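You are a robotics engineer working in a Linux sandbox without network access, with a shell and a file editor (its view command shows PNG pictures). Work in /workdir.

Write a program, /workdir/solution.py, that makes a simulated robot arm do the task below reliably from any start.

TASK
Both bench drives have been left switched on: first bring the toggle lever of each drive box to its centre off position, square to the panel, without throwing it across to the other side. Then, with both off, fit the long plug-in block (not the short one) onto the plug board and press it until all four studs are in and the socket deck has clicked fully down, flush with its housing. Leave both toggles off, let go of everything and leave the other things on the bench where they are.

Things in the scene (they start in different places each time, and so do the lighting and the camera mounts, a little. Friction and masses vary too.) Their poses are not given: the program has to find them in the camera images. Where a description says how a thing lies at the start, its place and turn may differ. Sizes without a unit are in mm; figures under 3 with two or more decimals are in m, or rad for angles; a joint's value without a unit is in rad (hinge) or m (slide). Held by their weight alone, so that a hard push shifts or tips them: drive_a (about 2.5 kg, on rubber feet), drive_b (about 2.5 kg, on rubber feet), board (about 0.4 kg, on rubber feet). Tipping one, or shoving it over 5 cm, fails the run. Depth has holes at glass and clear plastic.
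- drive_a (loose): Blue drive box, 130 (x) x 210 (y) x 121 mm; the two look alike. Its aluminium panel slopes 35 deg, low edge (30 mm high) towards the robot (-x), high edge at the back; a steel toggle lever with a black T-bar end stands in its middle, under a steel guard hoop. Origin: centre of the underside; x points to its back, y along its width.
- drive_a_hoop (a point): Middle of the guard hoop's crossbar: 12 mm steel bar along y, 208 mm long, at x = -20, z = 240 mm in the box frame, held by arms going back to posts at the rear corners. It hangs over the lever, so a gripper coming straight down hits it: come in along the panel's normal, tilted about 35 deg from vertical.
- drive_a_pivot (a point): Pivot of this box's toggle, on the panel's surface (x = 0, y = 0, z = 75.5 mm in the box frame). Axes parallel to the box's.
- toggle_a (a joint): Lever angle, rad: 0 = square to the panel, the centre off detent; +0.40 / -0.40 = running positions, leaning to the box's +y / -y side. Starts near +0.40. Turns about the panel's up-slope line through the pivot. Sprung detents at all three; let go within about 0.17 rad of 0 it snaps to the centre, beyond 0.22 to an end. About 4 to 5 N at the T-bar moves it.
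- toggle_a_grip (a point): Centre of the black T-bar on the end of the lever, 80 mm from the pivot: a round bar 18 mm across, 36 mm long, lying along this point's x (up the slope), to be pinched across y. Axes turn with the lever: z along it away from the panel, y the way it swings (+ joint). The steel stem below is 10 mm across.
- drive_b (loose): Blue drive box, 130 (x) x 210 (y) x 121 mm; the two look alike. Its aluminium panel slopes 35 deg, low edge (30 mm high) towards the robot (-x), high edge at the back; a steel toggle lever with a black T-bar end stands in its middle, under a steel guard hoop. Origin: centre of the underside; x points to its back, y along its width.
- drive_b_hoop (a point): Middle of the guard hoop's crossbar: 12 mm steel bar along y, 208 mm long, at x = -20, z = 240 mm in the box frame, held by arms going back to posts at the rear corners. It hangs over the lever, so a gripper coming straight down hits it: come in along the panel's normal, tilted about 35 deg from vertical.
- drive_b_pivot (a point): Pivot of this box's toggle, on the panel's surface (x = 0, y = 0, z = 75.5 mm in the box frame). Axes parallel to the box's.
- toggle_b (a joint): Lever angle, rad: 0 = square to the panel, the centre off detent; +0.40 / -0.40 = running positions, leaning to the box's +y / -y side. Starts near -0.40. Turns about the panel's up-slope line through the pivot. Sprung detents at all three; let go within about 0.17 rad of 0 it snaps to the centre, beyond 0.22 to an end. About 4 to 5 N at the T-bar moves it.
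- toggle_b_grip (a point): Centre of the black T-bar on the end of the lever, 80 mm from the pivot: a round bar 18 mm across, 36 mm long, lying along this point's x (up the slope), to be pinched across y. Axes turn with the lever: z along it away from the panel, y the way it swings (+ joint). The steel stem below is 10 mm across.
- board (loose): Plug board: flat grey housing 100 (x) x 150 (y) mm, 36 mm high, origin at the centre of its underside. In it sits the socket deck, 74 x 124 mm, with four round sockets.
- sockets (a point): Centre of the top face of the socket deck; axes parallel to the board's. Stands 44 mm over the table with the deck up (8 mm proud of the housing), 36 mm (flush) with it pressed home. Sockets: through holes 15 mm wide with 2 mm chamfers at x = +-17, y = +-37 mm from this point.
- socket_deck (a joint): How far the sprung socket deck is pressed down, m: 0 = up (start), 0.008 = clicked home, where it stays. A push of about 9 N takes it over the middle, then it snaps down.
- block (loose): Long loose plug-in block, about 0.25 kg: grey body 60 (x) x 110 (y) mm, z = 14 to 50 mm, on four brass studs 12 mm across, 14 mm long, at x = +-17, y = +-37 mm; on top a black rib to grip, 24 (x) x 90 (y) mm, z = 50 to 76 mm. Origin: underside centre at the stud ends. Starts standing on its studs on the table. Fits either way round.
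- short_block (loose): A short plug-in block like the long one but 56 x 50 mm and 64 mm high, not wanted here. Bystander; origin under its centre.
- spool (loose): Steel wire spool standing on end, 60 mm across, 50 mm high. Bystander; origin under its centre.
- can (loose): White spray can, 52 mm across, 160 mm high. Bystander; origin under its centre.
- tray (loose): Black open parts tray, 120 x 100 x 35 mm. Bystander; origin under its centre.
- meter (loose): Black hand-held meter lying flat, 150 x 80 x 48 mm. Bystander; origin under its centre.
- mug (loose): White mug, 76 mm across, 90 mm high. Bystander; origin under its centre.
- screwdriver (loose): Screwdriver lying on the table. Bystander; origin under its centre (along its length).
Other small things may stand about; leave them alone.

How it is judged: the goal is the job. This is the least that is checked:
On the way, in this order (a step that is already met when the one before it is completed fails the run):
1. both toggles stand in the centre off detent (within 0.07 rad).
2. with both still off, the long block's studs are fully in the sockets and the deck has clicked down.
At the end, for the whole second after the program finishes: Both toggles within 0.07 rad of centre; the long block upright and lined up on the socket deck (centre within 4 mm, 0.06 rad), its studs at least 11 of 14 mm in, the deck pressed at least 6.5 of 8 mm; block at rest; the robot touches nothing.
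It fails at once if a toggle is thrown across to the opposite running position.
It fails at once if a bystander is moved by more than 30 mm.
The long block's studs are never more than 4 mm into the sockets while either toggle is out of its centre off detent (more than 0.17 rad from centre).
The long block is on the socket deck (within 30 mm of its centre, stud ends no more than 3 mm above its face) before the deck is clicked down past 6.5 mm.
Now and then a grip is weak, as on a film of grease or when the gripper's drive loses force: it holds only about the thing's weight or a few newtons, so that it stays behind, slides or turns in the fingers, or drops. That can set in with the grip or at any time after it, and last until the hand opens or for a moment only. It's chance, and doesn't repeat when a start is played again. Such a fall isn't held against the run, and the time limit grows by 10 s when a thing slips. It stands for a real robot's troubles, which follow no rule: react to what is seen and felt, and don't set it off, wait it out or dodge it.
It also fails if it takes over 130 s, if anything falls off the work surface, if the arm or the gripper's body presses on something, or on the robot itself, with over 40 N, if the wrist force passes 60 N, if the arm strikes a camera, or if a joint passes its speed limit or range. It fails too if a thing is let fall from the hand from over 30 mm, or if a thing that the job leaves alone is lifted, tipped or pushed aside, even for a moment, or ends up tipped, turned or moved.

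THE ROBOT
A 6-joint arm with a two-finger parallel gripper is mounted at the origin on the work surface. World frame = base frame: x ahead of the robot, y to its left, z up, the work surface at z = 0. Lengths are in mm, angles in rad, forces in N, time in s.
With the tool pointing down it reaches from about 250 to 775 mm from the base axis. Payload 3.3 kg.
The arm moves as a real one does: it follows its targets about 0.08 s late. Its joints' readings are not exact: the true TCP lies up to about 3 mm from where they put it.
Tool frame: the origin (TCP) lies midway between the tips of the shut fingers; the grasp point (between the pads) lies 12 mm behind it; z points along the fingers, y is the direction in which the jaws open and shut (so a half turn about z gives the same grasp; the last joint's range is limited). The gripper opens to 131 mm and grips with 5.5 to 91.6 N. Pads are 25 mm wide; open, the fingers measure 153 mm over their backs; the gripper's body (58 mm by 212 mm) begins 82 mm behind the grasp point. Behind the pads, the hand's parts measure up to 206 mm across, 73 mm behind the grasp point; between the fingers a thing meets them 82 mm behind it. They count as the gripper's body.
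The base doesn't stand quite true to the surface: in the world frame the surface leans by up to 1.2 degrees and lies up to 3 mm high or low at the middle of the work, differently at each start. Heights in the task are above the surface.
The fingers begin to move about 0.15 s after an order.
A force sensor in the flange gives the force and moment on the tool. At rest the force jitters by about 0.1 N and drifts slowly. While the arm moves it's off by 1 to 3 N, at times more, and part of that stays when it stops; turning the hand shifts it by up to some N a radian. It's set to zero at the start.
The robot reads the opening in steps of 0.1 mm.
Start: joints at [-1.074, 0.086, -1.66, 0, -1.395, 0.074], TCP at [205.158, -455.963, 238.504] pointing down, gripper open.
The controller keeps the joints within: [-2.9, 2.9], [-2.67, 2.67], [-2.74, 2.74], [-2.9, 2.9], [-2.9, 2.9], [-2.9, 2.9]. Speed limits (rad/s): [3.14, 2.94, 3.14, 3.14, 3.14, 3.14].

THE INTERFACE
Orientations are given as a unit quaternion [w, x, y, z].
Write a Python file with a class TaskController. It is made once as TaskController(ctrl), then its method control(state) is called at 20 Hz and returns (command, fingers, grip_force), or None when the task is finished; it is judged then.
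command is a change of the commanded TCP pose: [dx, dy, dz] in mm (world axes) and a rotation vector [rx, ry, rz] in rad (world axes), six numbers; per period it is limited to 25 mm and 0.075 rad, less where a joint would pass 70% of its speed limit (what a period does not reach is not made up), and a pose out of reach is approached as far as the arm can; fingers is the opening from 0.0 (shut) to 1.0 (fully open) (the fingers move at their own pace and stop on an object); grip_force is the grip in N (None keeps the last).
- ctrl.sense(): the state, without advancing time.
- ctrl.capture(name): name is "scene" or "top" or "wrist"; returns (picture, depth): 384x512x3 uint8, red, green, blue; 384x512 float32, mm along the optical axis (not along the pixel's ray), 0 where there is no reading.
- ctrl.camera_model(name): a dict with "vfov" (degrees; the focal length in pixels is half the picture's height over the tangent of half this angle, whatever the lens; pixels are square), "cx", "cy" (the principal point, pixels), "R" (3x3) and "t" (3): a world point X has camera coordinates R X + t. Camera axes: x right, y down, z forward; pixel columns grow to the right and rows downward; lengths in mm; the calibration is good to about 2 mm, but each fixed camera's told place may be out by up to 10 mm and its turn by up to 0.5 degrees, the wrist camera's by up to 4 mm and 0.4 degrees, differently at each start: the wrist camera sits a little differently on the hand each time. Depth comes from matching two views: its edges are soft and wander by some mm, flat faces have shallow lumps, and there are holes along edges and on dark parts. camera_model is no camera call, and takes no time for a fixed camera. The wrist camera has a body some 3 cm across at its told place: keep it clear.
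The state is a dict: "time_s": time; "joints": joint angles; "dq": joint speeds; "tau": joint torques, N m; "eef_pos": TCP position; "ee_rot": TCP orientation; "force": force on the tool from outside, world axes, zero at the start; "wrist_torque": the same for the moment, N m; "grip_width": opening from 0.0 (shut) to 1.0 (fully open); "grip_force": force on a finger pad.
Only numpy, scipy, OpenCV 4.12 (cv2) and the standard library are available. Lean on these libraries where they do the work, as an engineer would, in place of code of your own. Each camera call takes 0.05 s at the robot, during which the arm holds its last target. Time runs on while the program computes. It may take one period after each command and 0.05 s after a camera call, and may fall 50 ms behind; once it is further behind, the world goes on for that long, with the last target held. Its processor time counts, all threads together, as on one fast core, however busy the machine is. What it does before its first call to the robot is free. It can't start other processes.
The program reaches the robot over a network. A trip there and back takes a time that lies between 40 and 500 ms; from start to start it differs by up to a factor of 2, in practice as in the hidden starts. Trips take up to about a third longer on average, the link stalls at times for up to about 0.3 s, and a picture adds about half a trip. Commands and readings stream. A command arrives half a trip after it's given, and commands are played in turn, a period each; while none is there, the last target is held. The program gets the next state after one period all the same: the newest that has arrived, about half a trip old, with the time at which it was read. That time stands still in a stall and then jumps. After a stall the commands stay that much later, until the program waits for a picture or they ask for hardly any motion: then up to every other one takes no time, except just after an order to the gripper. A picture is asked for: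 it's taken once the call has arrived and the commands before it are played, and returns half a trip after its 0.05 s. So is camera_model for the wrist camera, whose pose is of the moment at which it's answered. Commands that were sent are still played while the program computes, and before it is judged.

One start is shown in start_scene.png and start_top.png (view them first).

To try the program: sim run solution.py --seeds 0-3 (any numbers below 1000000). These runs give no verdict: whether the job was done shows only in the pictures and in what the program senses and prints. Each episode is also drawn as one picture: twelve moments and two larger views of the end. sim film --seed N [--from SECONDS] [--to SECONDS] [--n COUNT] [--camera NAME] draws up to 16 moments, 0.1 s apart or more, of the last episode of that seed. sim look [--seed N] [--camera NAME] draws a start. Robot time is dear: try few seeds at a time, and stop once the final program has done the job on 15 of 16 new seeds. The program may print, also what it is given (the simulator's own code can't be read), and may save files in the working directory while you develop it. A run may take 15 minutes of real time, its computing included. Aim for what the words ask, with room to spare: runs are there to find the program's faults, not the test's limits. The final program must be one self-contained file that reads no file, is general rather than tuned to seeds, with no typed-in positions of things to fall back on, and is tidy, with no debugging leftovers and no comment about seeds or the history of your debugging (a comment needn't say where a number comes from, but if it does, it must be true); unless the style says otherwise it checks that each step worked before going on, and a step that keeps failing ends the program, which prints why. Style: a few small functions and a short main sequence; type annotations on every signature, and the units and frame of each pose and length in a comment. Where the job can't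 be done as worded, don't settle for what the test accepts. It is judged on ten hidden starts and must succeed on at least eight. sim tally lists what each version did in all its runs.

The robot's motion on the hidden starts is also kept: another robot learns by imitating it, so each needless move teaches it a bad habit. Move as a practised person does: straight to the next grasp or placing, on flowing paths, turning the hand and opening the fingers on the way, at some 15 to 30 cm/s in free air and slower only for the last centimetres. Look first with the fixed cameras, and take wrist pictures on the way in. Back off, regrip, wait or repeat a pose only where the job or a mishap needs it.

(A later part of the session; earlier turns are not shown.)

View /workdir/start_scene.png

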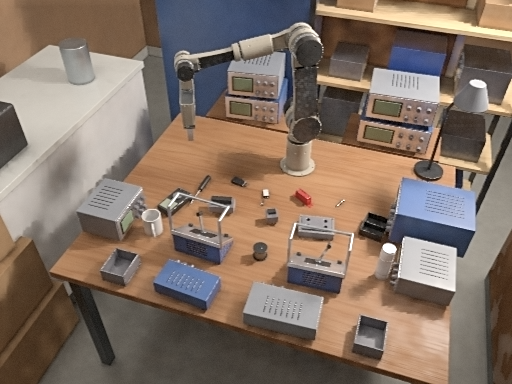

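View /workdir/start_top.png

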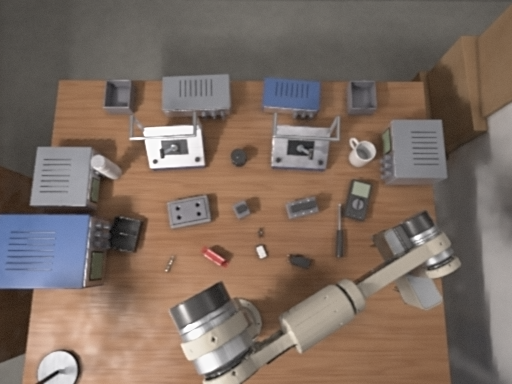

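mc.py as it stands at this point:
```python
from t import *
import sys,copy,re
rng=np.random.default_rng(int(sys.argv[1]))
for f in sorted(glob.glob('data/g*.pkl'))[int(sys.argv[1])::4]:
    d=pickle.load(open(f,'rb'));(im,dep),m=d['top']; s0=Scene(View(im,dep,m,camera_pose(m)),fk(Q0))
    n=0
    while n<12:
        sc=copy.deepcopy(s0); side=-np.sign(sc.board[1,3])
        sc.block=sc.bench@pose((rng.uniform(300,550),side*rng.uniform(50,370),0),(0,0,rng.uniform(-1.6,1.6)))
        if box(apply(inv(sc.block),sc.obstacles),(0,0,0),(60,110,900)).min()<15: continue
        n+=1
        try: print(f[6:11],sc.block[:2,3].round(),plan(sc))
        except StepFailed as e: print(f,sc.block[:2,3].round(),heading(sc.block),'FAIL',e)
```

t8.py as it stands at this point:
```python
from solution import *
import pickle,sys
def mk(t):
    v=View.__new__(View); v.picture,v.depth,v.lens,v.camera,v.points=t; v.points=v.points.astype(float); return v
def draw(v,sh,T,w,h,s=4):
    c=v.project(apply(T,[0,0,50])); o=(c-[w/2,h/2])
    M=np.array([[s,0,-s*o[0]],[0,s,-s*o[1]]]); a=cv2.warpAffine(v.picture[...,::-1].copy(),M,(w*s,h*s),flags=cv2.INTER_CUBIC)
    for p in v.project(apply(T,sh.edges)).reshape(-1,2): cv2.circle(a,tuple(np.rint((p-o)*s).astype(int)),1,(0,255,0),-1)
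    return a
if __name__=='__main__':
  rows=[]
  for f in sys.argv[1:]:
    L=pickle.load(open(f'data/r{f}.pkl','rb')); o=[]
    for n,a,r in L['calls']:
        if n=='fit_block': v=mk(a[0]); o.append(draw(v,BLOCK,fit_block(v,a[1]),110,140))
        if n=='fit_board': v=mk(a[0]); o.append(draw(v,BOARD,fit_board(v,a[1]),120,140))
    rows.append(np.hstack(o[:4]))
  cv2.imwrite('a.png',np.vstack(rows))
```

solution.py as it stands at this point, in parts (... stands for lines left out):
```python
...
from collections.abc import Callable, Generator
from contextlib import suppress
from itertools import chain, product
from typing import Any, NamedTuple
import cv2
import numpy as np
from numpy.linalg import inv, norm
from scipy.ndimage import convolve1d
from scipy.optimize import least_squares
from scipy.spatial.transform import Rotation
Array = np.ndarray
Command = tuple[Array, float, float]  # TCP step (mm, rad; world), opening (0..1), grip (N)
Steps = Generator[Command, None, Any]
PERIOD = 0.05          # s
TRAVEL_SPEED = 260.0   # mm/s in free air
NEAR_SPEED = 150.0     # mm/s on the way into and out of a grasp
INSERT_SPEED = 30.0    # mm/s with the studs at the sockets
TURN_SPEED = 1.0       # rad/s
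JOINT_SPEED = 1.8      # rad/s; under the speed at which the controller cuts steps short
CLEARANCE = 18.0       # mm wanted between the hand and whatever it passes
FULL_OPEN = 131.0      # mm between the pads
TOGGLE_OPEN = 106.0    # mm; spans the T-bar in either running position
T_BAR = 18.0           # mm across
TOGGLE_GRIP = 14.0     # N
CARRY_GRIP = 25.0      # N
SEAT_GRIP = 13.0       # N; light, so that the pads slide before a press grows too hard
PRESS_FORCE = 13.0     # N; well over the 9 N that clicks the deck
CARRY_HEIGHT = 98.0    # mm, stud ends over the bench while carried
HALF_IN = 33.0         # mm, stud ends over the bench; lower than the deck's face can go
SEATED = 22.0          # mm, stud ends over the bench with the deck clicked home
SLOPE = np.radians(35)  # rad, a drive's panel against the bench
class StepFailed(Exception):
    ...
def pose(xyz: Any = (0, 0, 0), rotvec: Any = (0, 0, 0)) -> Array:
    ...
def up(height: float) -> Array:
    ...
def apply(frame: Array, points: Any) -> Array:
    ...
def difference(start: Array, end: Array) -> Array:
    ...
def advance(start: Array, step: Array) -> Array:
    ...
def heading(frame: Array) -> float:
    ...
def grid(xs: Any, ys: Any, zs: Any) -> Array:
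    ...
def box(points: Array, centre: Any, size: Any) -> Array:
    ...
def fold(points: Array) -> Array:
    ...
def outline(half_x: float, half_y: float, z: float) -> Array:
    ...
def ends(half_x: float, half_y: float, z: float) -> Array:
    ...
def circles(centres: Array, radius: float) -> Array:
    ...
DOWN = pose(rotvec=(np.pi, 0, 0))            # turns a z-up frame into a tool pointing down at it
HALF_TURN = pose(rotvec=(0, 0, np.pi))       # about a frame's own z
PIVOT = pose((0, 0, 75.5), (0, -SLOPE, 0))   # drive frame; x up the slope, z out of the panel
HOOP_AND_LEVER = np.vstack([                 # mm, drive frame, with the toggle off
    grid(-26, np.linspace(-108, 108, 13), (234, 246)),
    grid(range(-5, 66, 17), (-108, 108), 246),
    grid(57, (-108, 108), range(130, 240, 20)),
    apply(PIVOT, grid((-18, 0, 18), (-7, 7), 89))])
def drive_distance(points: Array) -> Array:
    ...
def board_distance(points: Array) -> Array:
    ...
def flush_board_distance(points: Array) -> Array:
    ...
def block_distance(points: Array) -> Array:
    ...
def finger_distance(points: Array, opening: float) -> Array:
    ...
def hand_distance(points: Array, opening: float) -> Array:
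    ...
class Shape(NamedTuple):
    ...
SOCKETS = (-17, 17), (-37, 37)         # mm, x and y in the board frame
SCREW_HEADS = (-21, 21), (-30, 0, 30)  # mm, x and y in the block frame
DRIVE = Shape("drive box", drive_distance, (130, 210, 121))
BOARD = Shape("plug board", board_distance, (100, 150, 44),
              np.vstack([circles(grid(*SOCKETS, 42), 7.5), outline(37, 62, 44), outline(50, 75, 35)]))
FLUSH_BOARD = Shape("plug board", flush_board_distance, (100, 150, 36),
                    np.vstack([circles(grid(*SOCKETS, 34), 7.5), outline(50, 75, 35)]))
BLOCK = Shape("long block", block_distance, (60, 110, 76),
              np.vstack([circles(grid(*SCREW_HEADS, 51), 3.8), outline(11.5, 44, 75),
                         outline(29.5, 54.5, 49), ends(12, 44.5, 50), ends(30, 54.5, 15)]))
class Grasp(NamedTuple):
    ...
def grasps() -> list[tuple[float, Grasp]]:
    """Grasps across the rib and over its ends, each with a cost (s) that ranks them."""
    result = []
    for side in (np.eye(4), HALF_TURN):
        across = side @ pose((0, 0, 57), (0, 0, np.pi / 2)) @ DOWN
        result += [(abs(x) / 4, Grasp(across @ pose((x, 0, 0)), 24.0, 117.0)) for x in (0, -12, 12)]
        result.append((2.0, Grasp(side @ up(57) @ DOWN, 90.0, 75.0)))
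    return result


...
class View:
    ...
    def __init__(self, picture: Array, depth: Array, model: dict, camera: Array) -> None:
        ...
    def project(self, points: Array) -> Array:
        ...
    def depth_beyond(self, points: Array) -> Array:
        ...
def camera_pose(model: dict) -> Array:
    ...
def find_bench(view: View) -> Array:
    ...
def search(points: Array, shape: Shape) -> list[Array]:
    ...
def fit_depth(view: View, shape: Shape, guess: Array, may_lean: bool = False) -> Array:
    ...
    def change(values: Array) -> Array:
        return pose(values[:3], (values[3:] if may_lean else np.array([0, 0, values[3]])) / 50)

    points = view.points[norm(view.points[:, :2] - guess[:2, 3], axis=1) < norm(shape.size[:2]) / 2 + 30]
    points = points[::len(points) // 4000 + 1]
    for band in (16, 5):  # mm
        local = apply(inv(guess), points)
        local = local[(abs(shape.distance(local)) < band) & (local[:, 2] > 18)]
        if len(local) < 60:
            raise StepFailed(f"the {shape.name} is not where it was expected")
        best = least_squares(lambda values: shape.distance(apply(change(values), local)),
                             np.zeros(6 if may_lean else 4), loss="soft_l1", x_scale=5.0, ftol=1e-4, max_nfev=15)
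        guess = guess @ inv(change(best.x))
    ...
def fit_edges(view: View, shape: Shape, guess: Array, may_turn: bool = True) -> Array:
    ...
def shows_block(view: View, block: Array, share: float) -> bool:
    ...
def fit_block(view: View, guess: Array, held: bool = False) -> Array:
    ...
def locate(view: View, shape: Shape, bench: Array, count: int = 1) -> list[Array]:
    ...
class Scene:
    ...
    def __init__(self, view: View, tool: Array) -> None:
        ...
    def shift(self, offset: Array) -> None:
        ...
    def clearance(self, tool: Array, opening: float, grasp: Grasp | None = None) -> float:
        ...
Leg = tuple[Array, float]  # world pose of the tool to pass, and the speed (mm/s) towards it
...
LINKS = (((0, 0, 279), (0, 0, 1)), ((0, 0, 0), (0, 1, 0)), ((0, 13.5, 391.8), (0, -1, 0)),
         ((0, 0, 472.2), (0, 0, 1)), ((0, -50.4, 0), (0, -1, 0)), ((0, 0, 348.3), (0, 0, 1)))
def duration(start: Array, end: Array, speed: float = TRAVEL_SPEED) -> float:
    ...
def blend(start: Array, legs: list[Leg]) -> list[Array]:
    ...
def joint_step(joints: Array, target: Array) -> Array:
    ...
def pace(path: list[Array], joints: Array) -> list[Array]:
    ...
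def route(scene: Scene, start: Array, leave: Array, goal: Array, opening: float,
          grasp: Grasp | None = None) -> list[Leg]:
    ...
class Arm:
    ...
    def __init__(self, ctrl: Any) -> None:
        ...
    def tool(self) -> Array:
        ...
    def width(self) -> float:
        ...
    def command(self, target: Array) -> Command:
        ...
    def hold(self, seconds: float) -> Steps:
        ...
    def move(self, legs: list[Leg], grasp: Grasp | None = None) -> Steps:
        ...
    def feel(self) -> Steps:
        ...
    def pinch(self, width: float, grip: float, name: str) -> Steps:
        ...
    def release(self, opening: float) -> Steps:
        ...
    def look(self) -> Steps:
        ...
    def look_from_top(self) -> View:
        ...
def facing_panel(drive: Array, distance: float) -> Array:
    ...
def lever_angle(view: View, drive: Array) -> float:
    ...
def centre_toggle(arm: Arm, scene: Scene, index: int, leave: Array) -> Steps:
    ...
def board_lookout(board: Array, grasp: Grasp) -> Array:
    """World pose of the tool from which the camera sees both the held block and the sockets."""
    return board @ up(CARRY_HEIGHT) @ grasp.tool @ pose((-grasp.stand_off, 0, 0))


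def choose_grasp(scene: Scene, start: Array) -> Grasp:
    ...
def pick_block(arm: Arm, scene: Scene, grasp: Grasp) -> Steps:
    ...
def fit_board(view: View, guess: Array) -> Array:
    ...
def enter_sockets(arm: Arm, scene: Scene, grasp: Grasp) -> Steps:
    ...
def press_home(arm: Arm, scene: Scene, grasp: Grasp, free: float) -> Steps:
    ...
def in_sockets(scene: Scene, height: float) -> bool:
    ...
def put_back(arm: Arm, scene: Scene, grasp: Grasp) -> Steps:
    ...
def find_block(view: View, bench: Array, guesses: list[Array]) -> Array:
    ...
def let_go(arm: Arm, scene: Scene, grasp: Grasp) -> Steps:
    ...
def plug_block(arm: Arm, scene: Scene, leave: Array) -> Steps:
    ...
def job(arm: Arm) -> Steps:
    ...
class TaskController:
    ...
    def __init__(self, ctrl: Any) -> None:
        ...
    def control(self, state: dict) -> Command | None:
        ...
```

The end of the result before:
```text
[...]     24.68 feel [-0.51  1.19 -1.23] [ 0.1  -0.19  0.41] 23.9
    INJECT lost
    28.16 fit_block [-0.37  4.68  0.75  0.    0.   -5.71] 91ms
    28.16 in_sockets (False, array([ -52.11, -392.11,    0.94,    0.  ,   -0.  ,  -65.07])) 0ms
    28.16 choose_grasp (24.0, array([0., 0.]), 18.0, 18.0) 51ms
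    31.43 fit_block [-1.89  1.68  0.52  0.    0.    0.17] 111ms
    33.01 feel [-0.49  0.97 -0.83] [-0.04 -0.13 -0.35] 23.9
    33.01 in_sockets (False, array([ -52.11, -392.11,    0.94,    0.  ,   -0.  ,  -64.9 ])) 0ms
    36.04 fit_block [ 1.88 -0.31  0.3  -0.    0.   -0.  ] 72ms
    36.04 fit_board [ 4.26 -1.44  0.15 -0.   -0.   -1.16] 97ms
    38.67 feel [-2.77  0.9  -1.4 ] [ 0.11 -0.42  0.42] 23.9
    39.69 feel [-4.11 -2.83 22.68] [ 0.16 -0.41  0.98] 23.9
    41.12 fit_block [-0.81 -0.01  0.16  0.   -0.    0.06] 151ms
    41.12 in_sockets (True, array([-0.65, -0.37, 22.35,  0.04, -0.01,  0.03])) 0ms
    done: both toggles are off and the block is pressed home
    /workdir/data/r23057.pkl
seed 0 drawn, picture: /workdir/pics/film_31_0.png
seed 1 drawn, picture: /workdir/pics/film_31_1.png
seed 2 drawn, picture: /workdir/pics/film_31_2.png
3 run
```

```bash
cd /workdir; python3 - <<'E'
s=open('solution.py').read()
def rep(a,b):
    global s
    assert s.count(a)==1,a
    s=s.replace(a,b)
rep("        result.append((2.0, Grasp(side @ up(57) @ DOWN, 90.0, 75.0)))\n","""        for cost, lean in ((2.0, 0.0), (4.0, 0.2)):  # s, rad; leaning back draws the camera in
            result.append((cost, Grasp(side @ pose((0, 0, 57), (0, -lean, 0)) @ DOWN, 90.0, 75.0)))
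""")
rep("    return board @ up(CARRY_HEIGHT) @ grasp.tool @ pose((-grasp.stand_off, 0, 0))","    return board @ pose((*(-grasp.stand_off * grasp.tool[:2, 0]), CARRY_HEIGHT)) @ grasp.tool")
open('solution.py','w').write(s)
E
for i in 0 1 2 3; do OMP_NUM_THREADS=1 OPENBLAS_NUM_THREADS=1 python3 mc.py $i > mc$i.txt & done; wait; cat mc?.txt > mc.txt; grep -E "FAIL|room-?[0-9] " mc.txt
(sed 's/(4.0, 0.2)/(-9.0, 0.2)/' solution.py; cat devtail.py) > devinj.py; sim run devinj.py --seeds 10-11 | grep -v "route (array(\[ *-\?0\., *-\?0\., *-\?0\.\])"
```

```bash
cd /workdir; sed -n '/^# -* motion/,$p' solution.py; wc -l solution.py; awk 'length>115' solution.py
```

```text
seed 10: ran (27.94 s, 0.33 s of it while the program computed)
  peaks (forces smoothed over 0.04 s; joint_speed as a share of its limit): {'wrist_N': 20.88, 'joint_speed': 0.57}
  printed:
    4.20 lever_angle 0.4 4ms
    6.25 feel [ 2.9  -2.18 -4.75] [ 0.12  0.24 -0.65] 17.6
    6.45 route (array([-58.44,  13.61,   0.  ]), 18.0) 143ms
    10.18 lever_angle -0.379 4ms
    12.18 feel [ 0.85 -3.99 -4.53] [ 0.05 -0.74 -0.24] 17.6
    12.38 choose_grasp (90.0, array([0., 0.]), 18.0, 18.0) 55ms
    12.38 route (array([-29.72,  -4.09,  -0.  ]), 18.0) 83ms
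    16.07 fit_block [-2.31  3.79  5.29  0.   -0.    0.09] 183ms
    17.62 feel [-0.27 -0.56 -2.63] [-0.22 -0.06 -0.52] 89.7
    17.62 in_sockets (False, array([  15.57, -437.13,    0.19,   -0.  ,   -0.  ,  -51.75])) 0ms
    21.20 fit_block [ 0.43  1.96  1.09  0.   -0.   -0.  ] 99ms
    21.20 fit_board [-1.75 -3.62 -2.85  0.   -0.   -0.22] 127ms
    23.77 feel [ 0.45 -1.34 -2.23] [ 0.11 -0.22  0.43] 89.8
    24.87 feel [-5.53 -1.15 20.39] [ 0.56 -0.09  1.49] 89.8
    26.40 fit_block [-1.47  0.6   0.18  0.   -0.    0.12] 187ms
    26.40 in_sockets (True, array([-0.82,  0.63, 22.88, -0.03, -0.12,  0.18])) 0ms
    done: both toggles are off and the block is pressed home
    /workdir/data/r82500.pkl
seed 11: ran (26.45 s, 0.28 s of it while the program computed)
  peaks (forces smoothed over 0.04 s; joint_speed as a share of its limit): {'wrist_N': 31.1, 'joint_speed': 0.51}
  printed:
    4.02 lever_angle -0.365 3ms
    6.14 feel [-1.19  3.88 -1.26] [-0.07 -0.51 -0.13] 17.6
    9.76 lever_angle 0.391 3ms
    11.74 feel [ 0.09  1.45 -4.22] [1.57 1.85 0.58] 17.6
    11.94 choose_grasp (90.0, array([0., 0.]), 18.0, 18.0) 54ms
    14.66 fit_block [-6.91  0.41 -0.15  0.   -0.   -1.25] 185ms
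    16.35 feel [-0.01  0.49 -0.22] [-0.61 -0.66 -0.71] 89.7
    16.35 in_sockets (False, array([-17.67, 419.36,   0.93,  -0.  ,  -0.  , -48.31])) 1ms
    19.77 fit_block [ 0.94 -1.8   1.09 -0.   -0.   -0.  ] 72ms
    19.77 fit_board [-1.42 -0.29 -1.84 -0.   -0.   -1.73] 87ms
    22.31 feel [ 0.68  0.37 -1.49] [ 0.12 -0.2   0.45] 89.8
    23.38 feel [-7.05  5.51 30.05] [ 0.93 -0.51  2.19] 89.8
    24.90 fit_block [-2.41 -1.24  0.91  0.    0.   -0.06] 171ms
    24.90 in_sockets (True, array([-1.25, -1.59, 24.29, -0.03, -0.14, -0.04])) 0ms
    done: both toggles are off and the block is pressed home
    /workdir/data/r73587.pkl
seed 10 drawn, picture: /workdir/pics/film_33_10.png
seed 11 drawn, picture: /workdir/pics/film_33_11.png
2 run
```

```text
# ------------------------------------------------------------------ motion

Leg = tuple[Array, float]  # world pose of the tool to pass, and the speed (mm/s) towards it

# Each joint's offset (mm) and axis in the frame of the joint before; the last frame lies at the TCP.
LINKS = (((0, 0, 279), (0, 0, 1)), ((0, 0, 0), (0, 1, 0)), ((0, 13.5, 391.8), (0, -1, 0)),
         ((0, 0, 472.2), (0, 0, 1)), ((0, -50.4, 0), (0, -1, 0)), ((0, 0, 348.3), (0, 0, 1)))


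def duration(start: Array, end: Array, speed: float = TRAVEL_SPEED) -> float:
    """Time (s) to go from one world pose to another at `speed` (mm/s)."""
    step = difference(start, end)
    return float(norm([norm(step[:3]) / speed, norm(step[3:]) / TURN_SPEED], 3))


def blend(start: Array, legs: list[Leg]) -> list[Array]:
    """World poses, one per period, along the legs, with corners and speed changes rounded off."""
    corners = [start] + [corner for corner, _ in legs]
    times = np.cumsum([0] + [duration(a, b, speed) + 1e-6 for a, (b, speed) in zip(corners, legs)])
    half = int(np.clip(times[-1] / PERIOD / 3, 2, 5))  # periods, half the smoothing window
    ticks = PERIOD * np.arange(1 - half, np.ceil(times[-1] / PERIOD) + half + 1)
    offsets = np.array([difference(start, corner) for corner in corners])
    path = np.column_stack([np.interp(ticks, times, column) for column in offsets.T])
    window = np.hanning(2 * half + 3)[1:-1]
    path = convolve1d(path, window / window.sum(), axis=0, mode="nearest")
    return [advance(start, offset) for offset in path]


def joint_step(joints: Array, target: Array) -> Array:
    """Change of the joint angles (rad) that brings the tool to a nearby world pose."""
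    frame, axes, origins = np.eye(4), [], []
    for (offset, axis), angle in zip(LINKS, joints):
        frame = frame @ pose(offset, np.multiply(axis, angle))
        axes.append(frame[:3, :3] @ axis)
        origins.append(frame[:3, 3])
    jacobian = np.c_[np.cross(axes, frame[:3, 3] - origins), axes].T
    return np.linalg.solve(jacobian, difference(frame @ HALF_TURN, target))


def pace(path: list[Array], joints: Array) -> list[Array]:
    """The path (world poses) after its first pose, slowed where a joint would run too fast.

    `joints` (rad) are the angles at or near the first pose.
    """
    for _ in range(2):
        joints = joints + joint_step(joints, path[0])
    times = [0.0]  # periods
    for target in path[1:]:
        step = joint_step(joints, target)
        joints = joints + step
        times.append(times[-1] + np.clip(abs(step).max() / (JOINT_SPEED * PERIOD), 1, 5))
    places = np.interp(np.arange(1, times[-1]), times, range(len(path)))
    return [advance(path[int(p)], p % 1 * difference(path[int(p)], path[int(p) + 1])) for p in places] + path[-1:]


def route(scene: Scene, start: Array, leave: Array, goal: Array, opening: float,
          grasp: Grasp | None = None) -> list[Leg]:
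    """The most direct clear way from `start` by `leave` to `goal` (world poses of the tool)."""
    vias = [advance(leave, share * difference(leave, goal)) for share in (0.25, 0.75)]
    wanted = min(scene.clearance(end, opening, grasp) for end in (start, leave, goal)) - 2
    best_room, best_legs = -np.inf, []
    for inward, higher in sorted(product((0, 30, 60, 110), (0, 30, 70, 130)), key=norm):  # mm
        bends = [pose((*(-inward * via[:2, 3] / norm(via[:2, 3])), higher)) @ via for via in vias]
        legs = [(leave, NEAR_SPEED)] + [(corner, TRAVEL_SPEED) for corner in (*bends, goal)]
        room = min(scene.clearance(tool, opening, grasp) for tool in blend(start, legs)[::2])
        if room >= wanted:
            return legs
        if room > best_room + 2:
            best_room, best_legs = room, legs
    if best_room < 5:
        raise StepFailed("there is no clear way for the hand")
    return best_legs


class Arm:
    """Turns moves into commands, and keeps the commanded pose and the newest state."""

    def __init__(self, ctrl: Any) -> None:
        self.ctrl = ctrl
        self.wrist_model = ctrl.camera_model("wrist")
        self.state = ctrl.sense()
        self.target = self.home = self.tool()  # commanded and first pose of the tool, world
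        self.mount = inv(self.home) @ camera_pose(self.wrist_model)  # wrist camera's pose, tool frame
        self.opening, self.grip = FULL_OPEN, TOGGLE_GRIP  # as ordered: mm, N

    def tool(self) -> Array:
        """Measured world pose of the tool."""
        turn = Rotation.from_quat(self.state["ee_rot"], scalar_first=True)
        return pose(self.state["eef_pos"], turn.as_rotvec())

    def width(self) -> float:
        """Measured opening (mm)."""
        return self.state["grip_width"] * FULL_OPEN

    def command(self, target: Array) -> Command:
        """The command that takes the tool to a world pose in one period."""
        step, self.target = difference(self.target, target), target
        return step, self.opening / FULL_OPEN, self.grip

    def hold(self, seconds: float) -> Steps:
        """Keep the pose while the fingers work or the arm catches up."""
        for _ in range(round(seconds / PERIOD)):
            yield self.command(self.target)

    def move(self, legs: list[Leg], grasp: Grasp | None = None) -> Steps:
        """Follow the legs; with a grasp, stop as soon as the block leaves the fingers."""
        for target in pace([self.target, *blend(self.target, legs)], self.state["joints"]):
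            yield self.command(target)
            if grasp and self.width() < grasp.width - 6:
                raise StepFailed("the block slipped out of the fingers")

    def feel(self) -> Steps:
        """Wait until all commands are played; gives the upward force (N) on the tool then."""
        yield from self.hold(0.1)
        self.ctrl.camera_model("wrist")  # answered only after the commands before it
        self.state = self.ctrl.sense()
        return float(self.state["force"][2])

    def pinch(self, width: float, grip: float, name: str) -> Steps:
        """Shut the fingers with `grip` (N) and check that they stop on something `width` mm wide."""
        travel = self.opening - width  # mm
        self.opening, self.grip = 0.0, grip
        yield from self.hold(0.2 + travel / 230)
        yield from self.feel()
        for _ in range(12):
            if abs(self.width() - width) < 2.5:
                return
            yield from self.hold(PERIOD)
        raise StepFailed(f"the fingers stopped {self.width():.1f} mm apart, not on the {name}")

    def release(self, opening: float) -> Steps:
        """Open to `opening` (mm), and wait only until the pads have let go."""
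        self.opening = opening
        yield from self.hold(0.2)

    def look(self) -> Steps:
        """Gives a wrist view, without the fingers, from the end of the last move."""
        yield from self.hold(0.1)
        picture, depth = self.ctrl.capture("wrist")
        self.state = self.ctrl.sense()
        tool = self.tool()
        lag = difference(self.target, tool)
        if norm(lag[:3]) > 5 or norm(lag[3:]) > 0.02:  # the controller has cut some steps short
            self.target = tool
        view = View(picture, depth, self.wrist_model, tool @ self.mount)
        points = view.points[::2]
        view.points = points[finger_distance(apply(inv(tool), points), self.width()) > 6]
        return view

    def look_from_top(self) -> View:
        """A view from the fixed top camera."""
        model = self.ctrl.camera_model("top")
        return View(*self.ctrl.capture("top"), model, camera_pose(model))


# ----------------------------------------------------------------- toggles

def facing_panel(drive: Array, distance: float) -> Array:
    """World pose of the tool on the panel's normal, its tips `distance` mm out from the pivot."""
    return drive @ PIVOT @ up(distance) @ DOWN


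def lever_angle(view: View, drive: Array) -> float:
    """The toggle's angle (rad) from where its T-bar is seen; `drive` is a world pose."""
    points = apply(inv(drive @ PIVOT), view.points)
    bar = points[box(points, (0, 0, 82), (50, 100, 24)) < 0]
    if len(bar) < 15:
        raise StepFailed("the toggle's T-bar is not in view")
    return float(np.arcsin(np.median(bar[:, 1]) / 80))


def centre_toggle(arm: Arm, scene: Scene, index: int, leave: Array) -> Steps:
    """Switch one drive off, setting out by world pose `leave`; gives the pose to leave it by.

    The jaws shut about the off position: one finger brings the lever there
    while the other bars the way across.
    """
    arm.opening = TOGGLE_OPEN
    for _ in range(3):
        drive = scene.drives[index]
        yield from arm.move(route(scene, arm.target, leave, facing_panel(drive, 150), TOGGLE_OPEN))
        try:
            view = yield from arm.look()
            drive = fit_depth(view, DRIVE, fit_depth(view, DRIVE, drive))
            scene.shift((drive - scene.drives[index])[:3, 3])
            angle = abs(lever_angle(view, drive))
            if angle < 0.14:  # the only place this near where it can rest is the centre detent
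                return arm.target
            if abs(angle - 0.4) > 0.14:
                raise StepFailed("the lever is not seen in any of its detents")
            yield from arm.move([(facing_panel(drive, 65), NEAR_SPEED)])
            yield from arm.pinch(T_BAR, TOGGLE_GRIP, "T-bar at the off position")
            yield from arm.release(TOGGLE_OPEN)
            return facing_panel(drive, 135)
        except StepFailed as reason:
            print(f"toggle {index + 1}: {reason}")
            yield from arm.release(TOGGLE_OPEN)
            leave = facing_panel(drive, 135)
    raise StepFailed(f"toggle {index + 1} could not be centred")


# ------------------------------------------------------------------- block

def board_lookout(board: Array, grasp: Grasp) -> Array:
    """World pose of the tool from which the camera sees both the held block and the sockets."""
    return board @ pose((*(-grasp.stand_off * grasp.tool[:2, 0]), CARRY_HEIGHT)) @ grasp.tool


def choose_grasp(scene: Scene, start: Array) -> Grasp:
    """The quickest grasp from world pose `start` that has room at the block and at the board.

    The block fits either way round, so the board's frame is turned to the way chosen.
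    """
    options = []
    for (cost, grasp), board in product(grasps(), (scene.board, scene.board @ HALF_TURN)):
        stops = [scene.block @ up(70) @ grasp.tool, scene.block @ grasp.tool,
                 board_lookout(board, grasp), board @ up(70) @ grasp.tool, board @ up(SEATED) @ grasp.tool]
        headings = np.array([heading(stop) for stop in stops])
        twists = headings - [np.arctan2(stop[1, 3], stop[0, 3]) for stop in stops]  # rad, last joint
        if abs(twists).max() > 2.5 or abs(np.diff(headings, prepend=heading(start))).max() > 2.8:
            continue
        room = min(scene.clearance(stop, grasp.width + 30) for stop in stops)
        cost += sum(duration(a, b) for a, b in zip([start] + stops, stops)) + max(0.0, 12 - room)
        if room > 2:
            options.append((cost, grasp, board))
    if not options:
        raise StepFailed("no grasp of the block leaves room for the hand")
    _, grasp, scene.board = min(options, key=lambda option: option[0])
    return grasp


def pick_block(arm: Arm, scene: Scene, grasp: Grasp) -> Steps:
    """From above the block, go down and grip its rib; gives the unloaded upward force (N)."""
    block = fit_block((yield from arm.look()), scene.block)
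    scene.shift((block - scene.block)[:3, 3])
    scene.block = block
    free = arm.state["force"][2]
    yield from arm.move([(scene.block @ up(height) @ grasp.tool, NEAR_SPEED) for height in (35, 0)])
    yield from arm.pinch(grasp.width, CARRY_GRIP, "block's rib")
    return free


def fit_board(view: View, guess: Array) -> Array:
    """World pose of the empty board near `guess`, whether its deck is up or down."""
    points = apply(inv(guess), view.points)
    deck = points[box(points, (0, 0, 40), (50, 100, 40)) < 0, 2]
    around = points[box(points, (0, 0, 0), (220, 270, 24)) < 0, 2]
    if min(len(deck), len(around)) < 100:
        raise StepFailed("the plug board is not in view")
    shape = BOARD if np.median(deck) - np.median(around) > 40 else FLUSH_BOARD
    return fit_edges(view, shape, fit_depth(view, shape, guess))


def enter_sockets(arm: Arm, scene: Scene, grasp: Grasp) -> Steps:
    """Carry the block to the board and lower its studs into the sockets.

    Gives the grasp as seen on the way, and the upward force (N) with the block hanging free.
    """
    lifted = up(max(25.0, 75 - (inv(scene.bench) @ scene.block)[2, 3])) @ arm.target
    lookout = board_lookout(scene.board, grasp)
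    yield from arm.move(route(scene, arm.target, lifted, lookout, grasp.width, grasp), grasp)
    view = yield from arm.look()
    free = arm.state["force"][2]
    block = fit_block(view, arm.tool() @ inv(grasp.tool), held=True)
    grasp = grasp._replace(tool=inv(block) @ arm.tool())
    scene.board = fit_board(view, scene.board)

    arm.grip = SEAT_GRIP
    descent = ((85, TRAVEL_SPEED), (58, NEAR_SPEED / 2), (HALF_IN, INSERT_SPEED))  # mm over the bench, mm/s
    yield from arm.move([(scene.board @ up(height) @ grasp.tool, speed) for height, speed in descent], grasp)
    if (yield from arm.feel()) - free > 10:
        raise StepFailed("the studs did not go into the sockets")
    return grasp, free


def press_home(arm: Arm, scene: Scene, grasp: Grasp, free: float) -> Steps:
    """Press until the deck is felt on its stop; `free` is the unloaded upward force (N)."""
    arm.grip = SEAT_GRIP
    for beyond in np.arange(0.8, 14, 1.5):  # mm; the arm yields, and a weak grip slides down to the block's body
        height = (inv(scene.board) @ arm.target @ inv(grasp.tool))[2, 3]
        push = pose(scene.board[:3, 2] * (SEATED - beyond - height))
        yield from arm.move([(push @ arm.target, INSERT_SPEED)], grasp)
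        if (yield from arm.feel()) - free > PRESS_FORCE:
            return
    raise StepFailed("the deck's stop was not felt")


def in_sockets(scene: Scene, height: float) -> bool:
    """Whether the block stands square in the sockets, its stud ends under `height` (mm, board frame)."""
    block = inv(scene.board) @ scene.block
    square = abs(block[1, 0]) < 0.06 and block[2, 2] > np.cos(0.06)
    return bool(square and norm(block[:2, 3]) < 4 and block[2, 3] < height)


def put_back(arm: Arm, scene: Scene, grasp: Grasp) -> Steps:
    """Set the carried block down where it was picked up."""
    above = scene.block @ up(50) @ grasp.tool
    yield from arm.move(route(scene, arm.target, arm.target, above, grasp.width, grasp))
    arm.grip = SEAT_GRIP
    yield from arm.move([(scene.block @ grasp.tool, INSERT_SPEED)])
    yield from arm.feel()


def find_block(view: View, bench: Array, guesses: list[Array]) -> Array:
    """World pose of the block: near one of the guesses, or anywhere on bench or board (world poses)."""
    levels = (bench @ up(height) for height in (0, SEATED, 38))
    anywhere = (level @ rough for level in levels for rough in search(apply(inv(level), view.points), BLOCK))
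    for guess in chain(guesses, anywhere):
        with suppress(StepFailed):
            return fit_block(view, guess)
    raise StepFailed("the long block is not to be seen with its rib up")


def let_go(arm: Arm, scene: Scene, grasp: Grasp) -> Steps:
    """Open, rise over the place where the block was last held, and see where it stands."""
    tool = arm.tool()
    yield from arm.release(grasp.width + 30)
    yield from arm.move(route(scene, arm.target, up(30) @ arm.target, up(70) @ tool, arm.opening))
    try:
        scene.block = find_block((yield from arm.look()), scene.bench, [tool @ inv(grasp.tool)])
    except StepFailed:  # get out of the top camera's way and look from there
        aside = pose(arm.home[:3, 3]) @ DOWN
        yield from arm.move(route(scene, arm.target, arm.target, aside, arm.opening))
        view = arm.look_from_top()
        bench = find_bench(view)
        scene.block = scene.bench @ inv(bench) @ find_block(view, bench, [])


def plug_block(arm: Arm, scene: Scene, leave: Array) -> Steps:
    """Fit the block and click the deck home, setting out by world pose `leave`."""
    for _ in range(4):
        grasp = choose_grasp(scene, leave)
        arm.opening = grasp.width + 30
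        yield from arm.move(route(scene, arm.target, leave, scene.block @ up(70) @ grasp.tool, arm.opening))
        try:
            free = yield from pick_block(arm, scene, grasp)
            if not in_sockets(scene, HALF_IN):
                grasp, free = yield from enter_sockets(arm, scene, grasp)
            yield from press_home(arm, scene, grasp, free)
        except StepFailed as reason:
            print(f"block: {reason}")
            height = (inv(scene.bench) @ arm.tool() @ inv(grasp.tool))[2, 3]
            if abs(arm.width() - grasp.width) < 6 and height > CARRY_HEIGHT - 20:
                yield from put_back(arm, scene, grasp)
        yield from let_go(arm, scene, grasp)
        if in_sockets(scene, SEATED + 3):
            return
        leave = arm.target
    raise StepFailed("the block could not be seated")


def job(arm: Arm) -> Steps:
    """The whole task."""
    scene = Scene(arm.look_from_top(), arm.target)
    leave = arm.target
    for index in range(2):
        leave = yield from centre_toggle(arm, scene, index, leave)
    yield from plug_block(arm, scene, leave)
    print("done: both toggles are off and the block is pressed home")


class TaskController:
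    """Plays the job one command at a time."""

    def __init__(self, ctrl: Any) -> None:
        cv2.setNumThreads(1)
        self.arm = Arm(ctrl)
        self.steps = job(self.arm)

    def control(self, state: dict) -> Command | None:
        """The next command, or None once the job is done or has been given up."""
        self.arm.state = state
        try:
            return next(self.steps, None)
        except StepFailed as reason:
            print(f"stopped: {reason}")
            return None
782 solution.py
```

```bash
cd /workdir; python3 - <<'E'
s=open('solution.py').read()
def rep(a,b):
    global s
    assert s.count(a)==1,a
    s=s.replace(a,b)
rep("        if in_sockets(scene, SEATED + 3):\n","        if in_sockets(scene, SEATED + 4):  # the deck rests either fully down or 8 mm higher\n")
rep("    return [advance(path[int(p)], p % 1 * difference(path[int(p)], path[int(p) + 1])) for p in places] + path[-1:]\n",
"    paced = [advance(path[int(p)], p % 1 * difference(path[int(p)], path[int(p) + 1])) for p in places]\n    return paced + path[-1:]\n")
rep("    for beyond in np.arange(0.8, 14, 1.5):  # mm; the arm yields, and a weak grip slides down to the block's body\n","    # Aim ever further past the stop: the arm yields, and a weak grip slides down to the block's body.\n    for beyond in np.arange(0.8, 14, 1.5):  # mm\n")
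rep("if angle < 0.14:  # the only place this near where it can rest is the centre detent","if angle < 0.14:  # rad; a lever this near the centre has snapped into its detent")
rep('''    print("done: both toggles are off and the block is pressed home")''','''    x, y, z = (inv(scene.board) @ scene.block)[:3, 3]  # mm, board frame
    print(f"done: both toggles off, block seated {np.hypot(x, y):.1f} mm off centre, stud ends at {z:.1f} mm")''')
rep('''        best = least_squares(lambda values: shape.distance(apply(change(values), local)),
                             np.zeros(6 if may_lean else 4), loss="soft_l1", x_scale=5.0, ftol=1e-4, max_nfev=15)''','''        best = least_squares(lambda values: shape.distance(apply(change(values), local)),
                             np.zeros(6 if may_lean else 4),
                             loss="soft_l1", x_scale=5.0, ftol=1e-4, max_nfev=15)''')
open('solution.py','w').write(s)
E
sim run solution.py --seeds 100-107 | tee final1.txt
```

```bash
cd /workdir; cat > t12.py <<'E'
from t8 import *
import glob
for f in sorted(glob.glob('data/r*.pkl')):
    L=pickle.load(open(f,'rb')); n,a,r=[c for c in L['calls'] if c[0]=='fit_block'][-1]; v=mk(a[0]); p=apply(inv(r),v.points)
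    sh=p[(abs(abs(p[:,0])-21)<5)&(abs(p[:,1])<48)&(abs(p[:,2]-50)<8),2]; ho=p[(abs(abs(p[:,0])-43)<3)&(abs(p[:,1])<50)&(abs(p[:,2]-12)<12),2]
    P=np.array([s['eef_pos'] for s,_,_ in L['log']]);t=np.array([s['time_s'] for s,_,_ in L['log']]); k=np.diff(t)>.01; sp=norm(np.diff(P,axis=0),axis=1)[k]/np.diff(t)[k]
    print(f,'body top over housing %.1f (36 = seated)'%(np.median(sh)-np.median(ho)),'vmax %.0f'%sp.max(),'still %.1f of %.1f s'%(np.diff(t)[k][sp<8].sum(),t[-1]))
E
python3 t12.py
```

```text
seed 100: ran (27.07 s, 0.23 s of it while the program computed)
  peaks (forces smoothed over 0.04 s; joint_speed as a share of its limit): {'wrist_N': 17.41, 'joint_speed': 0.39}
  printed:
    done: both toggles off, block seated 2.2 mm off centre, stud ends at 22.0 mm
seed 101: ran (27.36 s, 0.4 s of it while the program computed)
  peaks (forces smoothed over 0.04 s; joint_speed as a share of its limit): {'wrist_N': 24.91, 'joint_speed': 0.57}
  printed:
    done: both toggles off, block seated 1.7 mm off centre, stud ends at 23.3 mm
seed 102: ran (28.08 s, 0.19 s of it while the program computed)
  peaks (forces smoothed over 0.04 s; joint_speed as a share of its limit): {'wrist_N': 25.6, 'joint_speed': 0.37}
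  printed:
    done: both toggles off, block seated 0.2 mm off centre, stud ends at 23.0 mm
seed 103: ran (30.07 s, 0.42 s of it while the program computed)
  peaks (forces smoothed over 0.04 s; joint_speed as a share of its limit): {'wrist_N': 26.3, 'joint_speed': 0.57}
  printed:
    done: both toggles off, block seated 1.3 mm off centre, stud ends at 24.0 mm
seed 104: ran (27.61 s, 0.13 s of it while the program computed)
  peaks (forces smoothed over 0.04 s; joint_speed as a share of its limit): {'wrist_N': 23.39, 'joint_speed': 0.57}
  printed:
    done: both toggles off, block seated 1.0 mm off centre, stud ends at 22.2 mm
seed 105: ran (27.57 s, 0.24 s of it while the program computed)
  peaks (forces smoothed over 0.04 s; joint_speed as a share of its limit): {'wrist_N': 22.85, 'joint_speed': 0.57}
  printed:
    done: both toggles off, block seated 0.9 mm off centre, stud ends at 22.5 mm
seed 106: ran (26.17 s, 0.16 s of it while the program computed)
  peaks (forces smoothed over 0.04 s; joint_speed as a share of its limit): {'wrist_N': 27.78, 'joint_speed': 0.57}
  printed:
    done: both toggles off, block seated 1.1 mm off centre, stud ends at 22.4 mm
seed 107: ran (27.64 s, 0.14 s of it while the program computed)
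  peaks (forces smoothed over 0.04 s; joint_speed as a share of its limit): {'wrist_N': 27.53, 'joint_speed': 0.41}
  printed:
    done: both toggles off, block seated 0.8 mm off centre, stud ends at 24.3 mm
seed 100 drawn, picture: /workdir/pics/film_41_100.png
seed 101 drawn, picture: /workdir/pics/film_41_101.png
seed 102 drawn, picture: /workdir/pics/film_41_102.png
seed 103 drawn, picture: /workdir/pics/film_41_103.png
seed 104 drawn, picture: /workdir/pics/film_41_104.png
seed 105 drawn, picture: /workdir/pics/film_41_105.png
seed 106 drawn, picture: /workdir/pics/film_41_106.png
seed 107 drawn, picture: /workdir/pics/film_41_107.png
8 run
```

```text
data/r20275.pkl body top over housing 36.5 (36 = seated) vmax 269 still 7.1 of 24.5 s
data/r23057.pkl body top over housing 36.5 (36 = seated) vmax 270 still 11.3 of 40.6 s
data/r32646.pkl body top over housing 36.2 (36 = seated) vmax 269 still 13.7 of 37.4 s
data/r38643.pkl body top over housing 36.3 (36 = seated) vmax 267 still 8.6 of 25.5 s
data/r39022.pkl body top over housing 36.2 (36 = seated) vmax 265 still 9.0 of 28.5 s
data/r57306.pkl body top over housing 36.1 (36 = seated) vmax 269 still 7.4 of 25.2 s
data/r57788.pkl body top over housing 36.3 (36 = seated) vmax 266 still 9.4 of 28.9 s
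data/r73587.pkl body top over housing 36.4 (36 = seated) vmax 262 still 8.0 of 24.3 s
data/r82500.pkl body top over housing 36.1 (36 = seated) vmax 262 still 8.3 of 25.8 s
data/r83740.pkl body top over housing 36.2 (36 = seated) vmax 264 still 8.0 of 24.4 s
data/r84618.pkl body top over housing 36.2 (36 = seated) vmax 274 still 7.7 of 23.8 s
data/r94374.pkl body top over housing 36.4 (36 = seated) vmax 267 still 8.9 of 27.0 s
```

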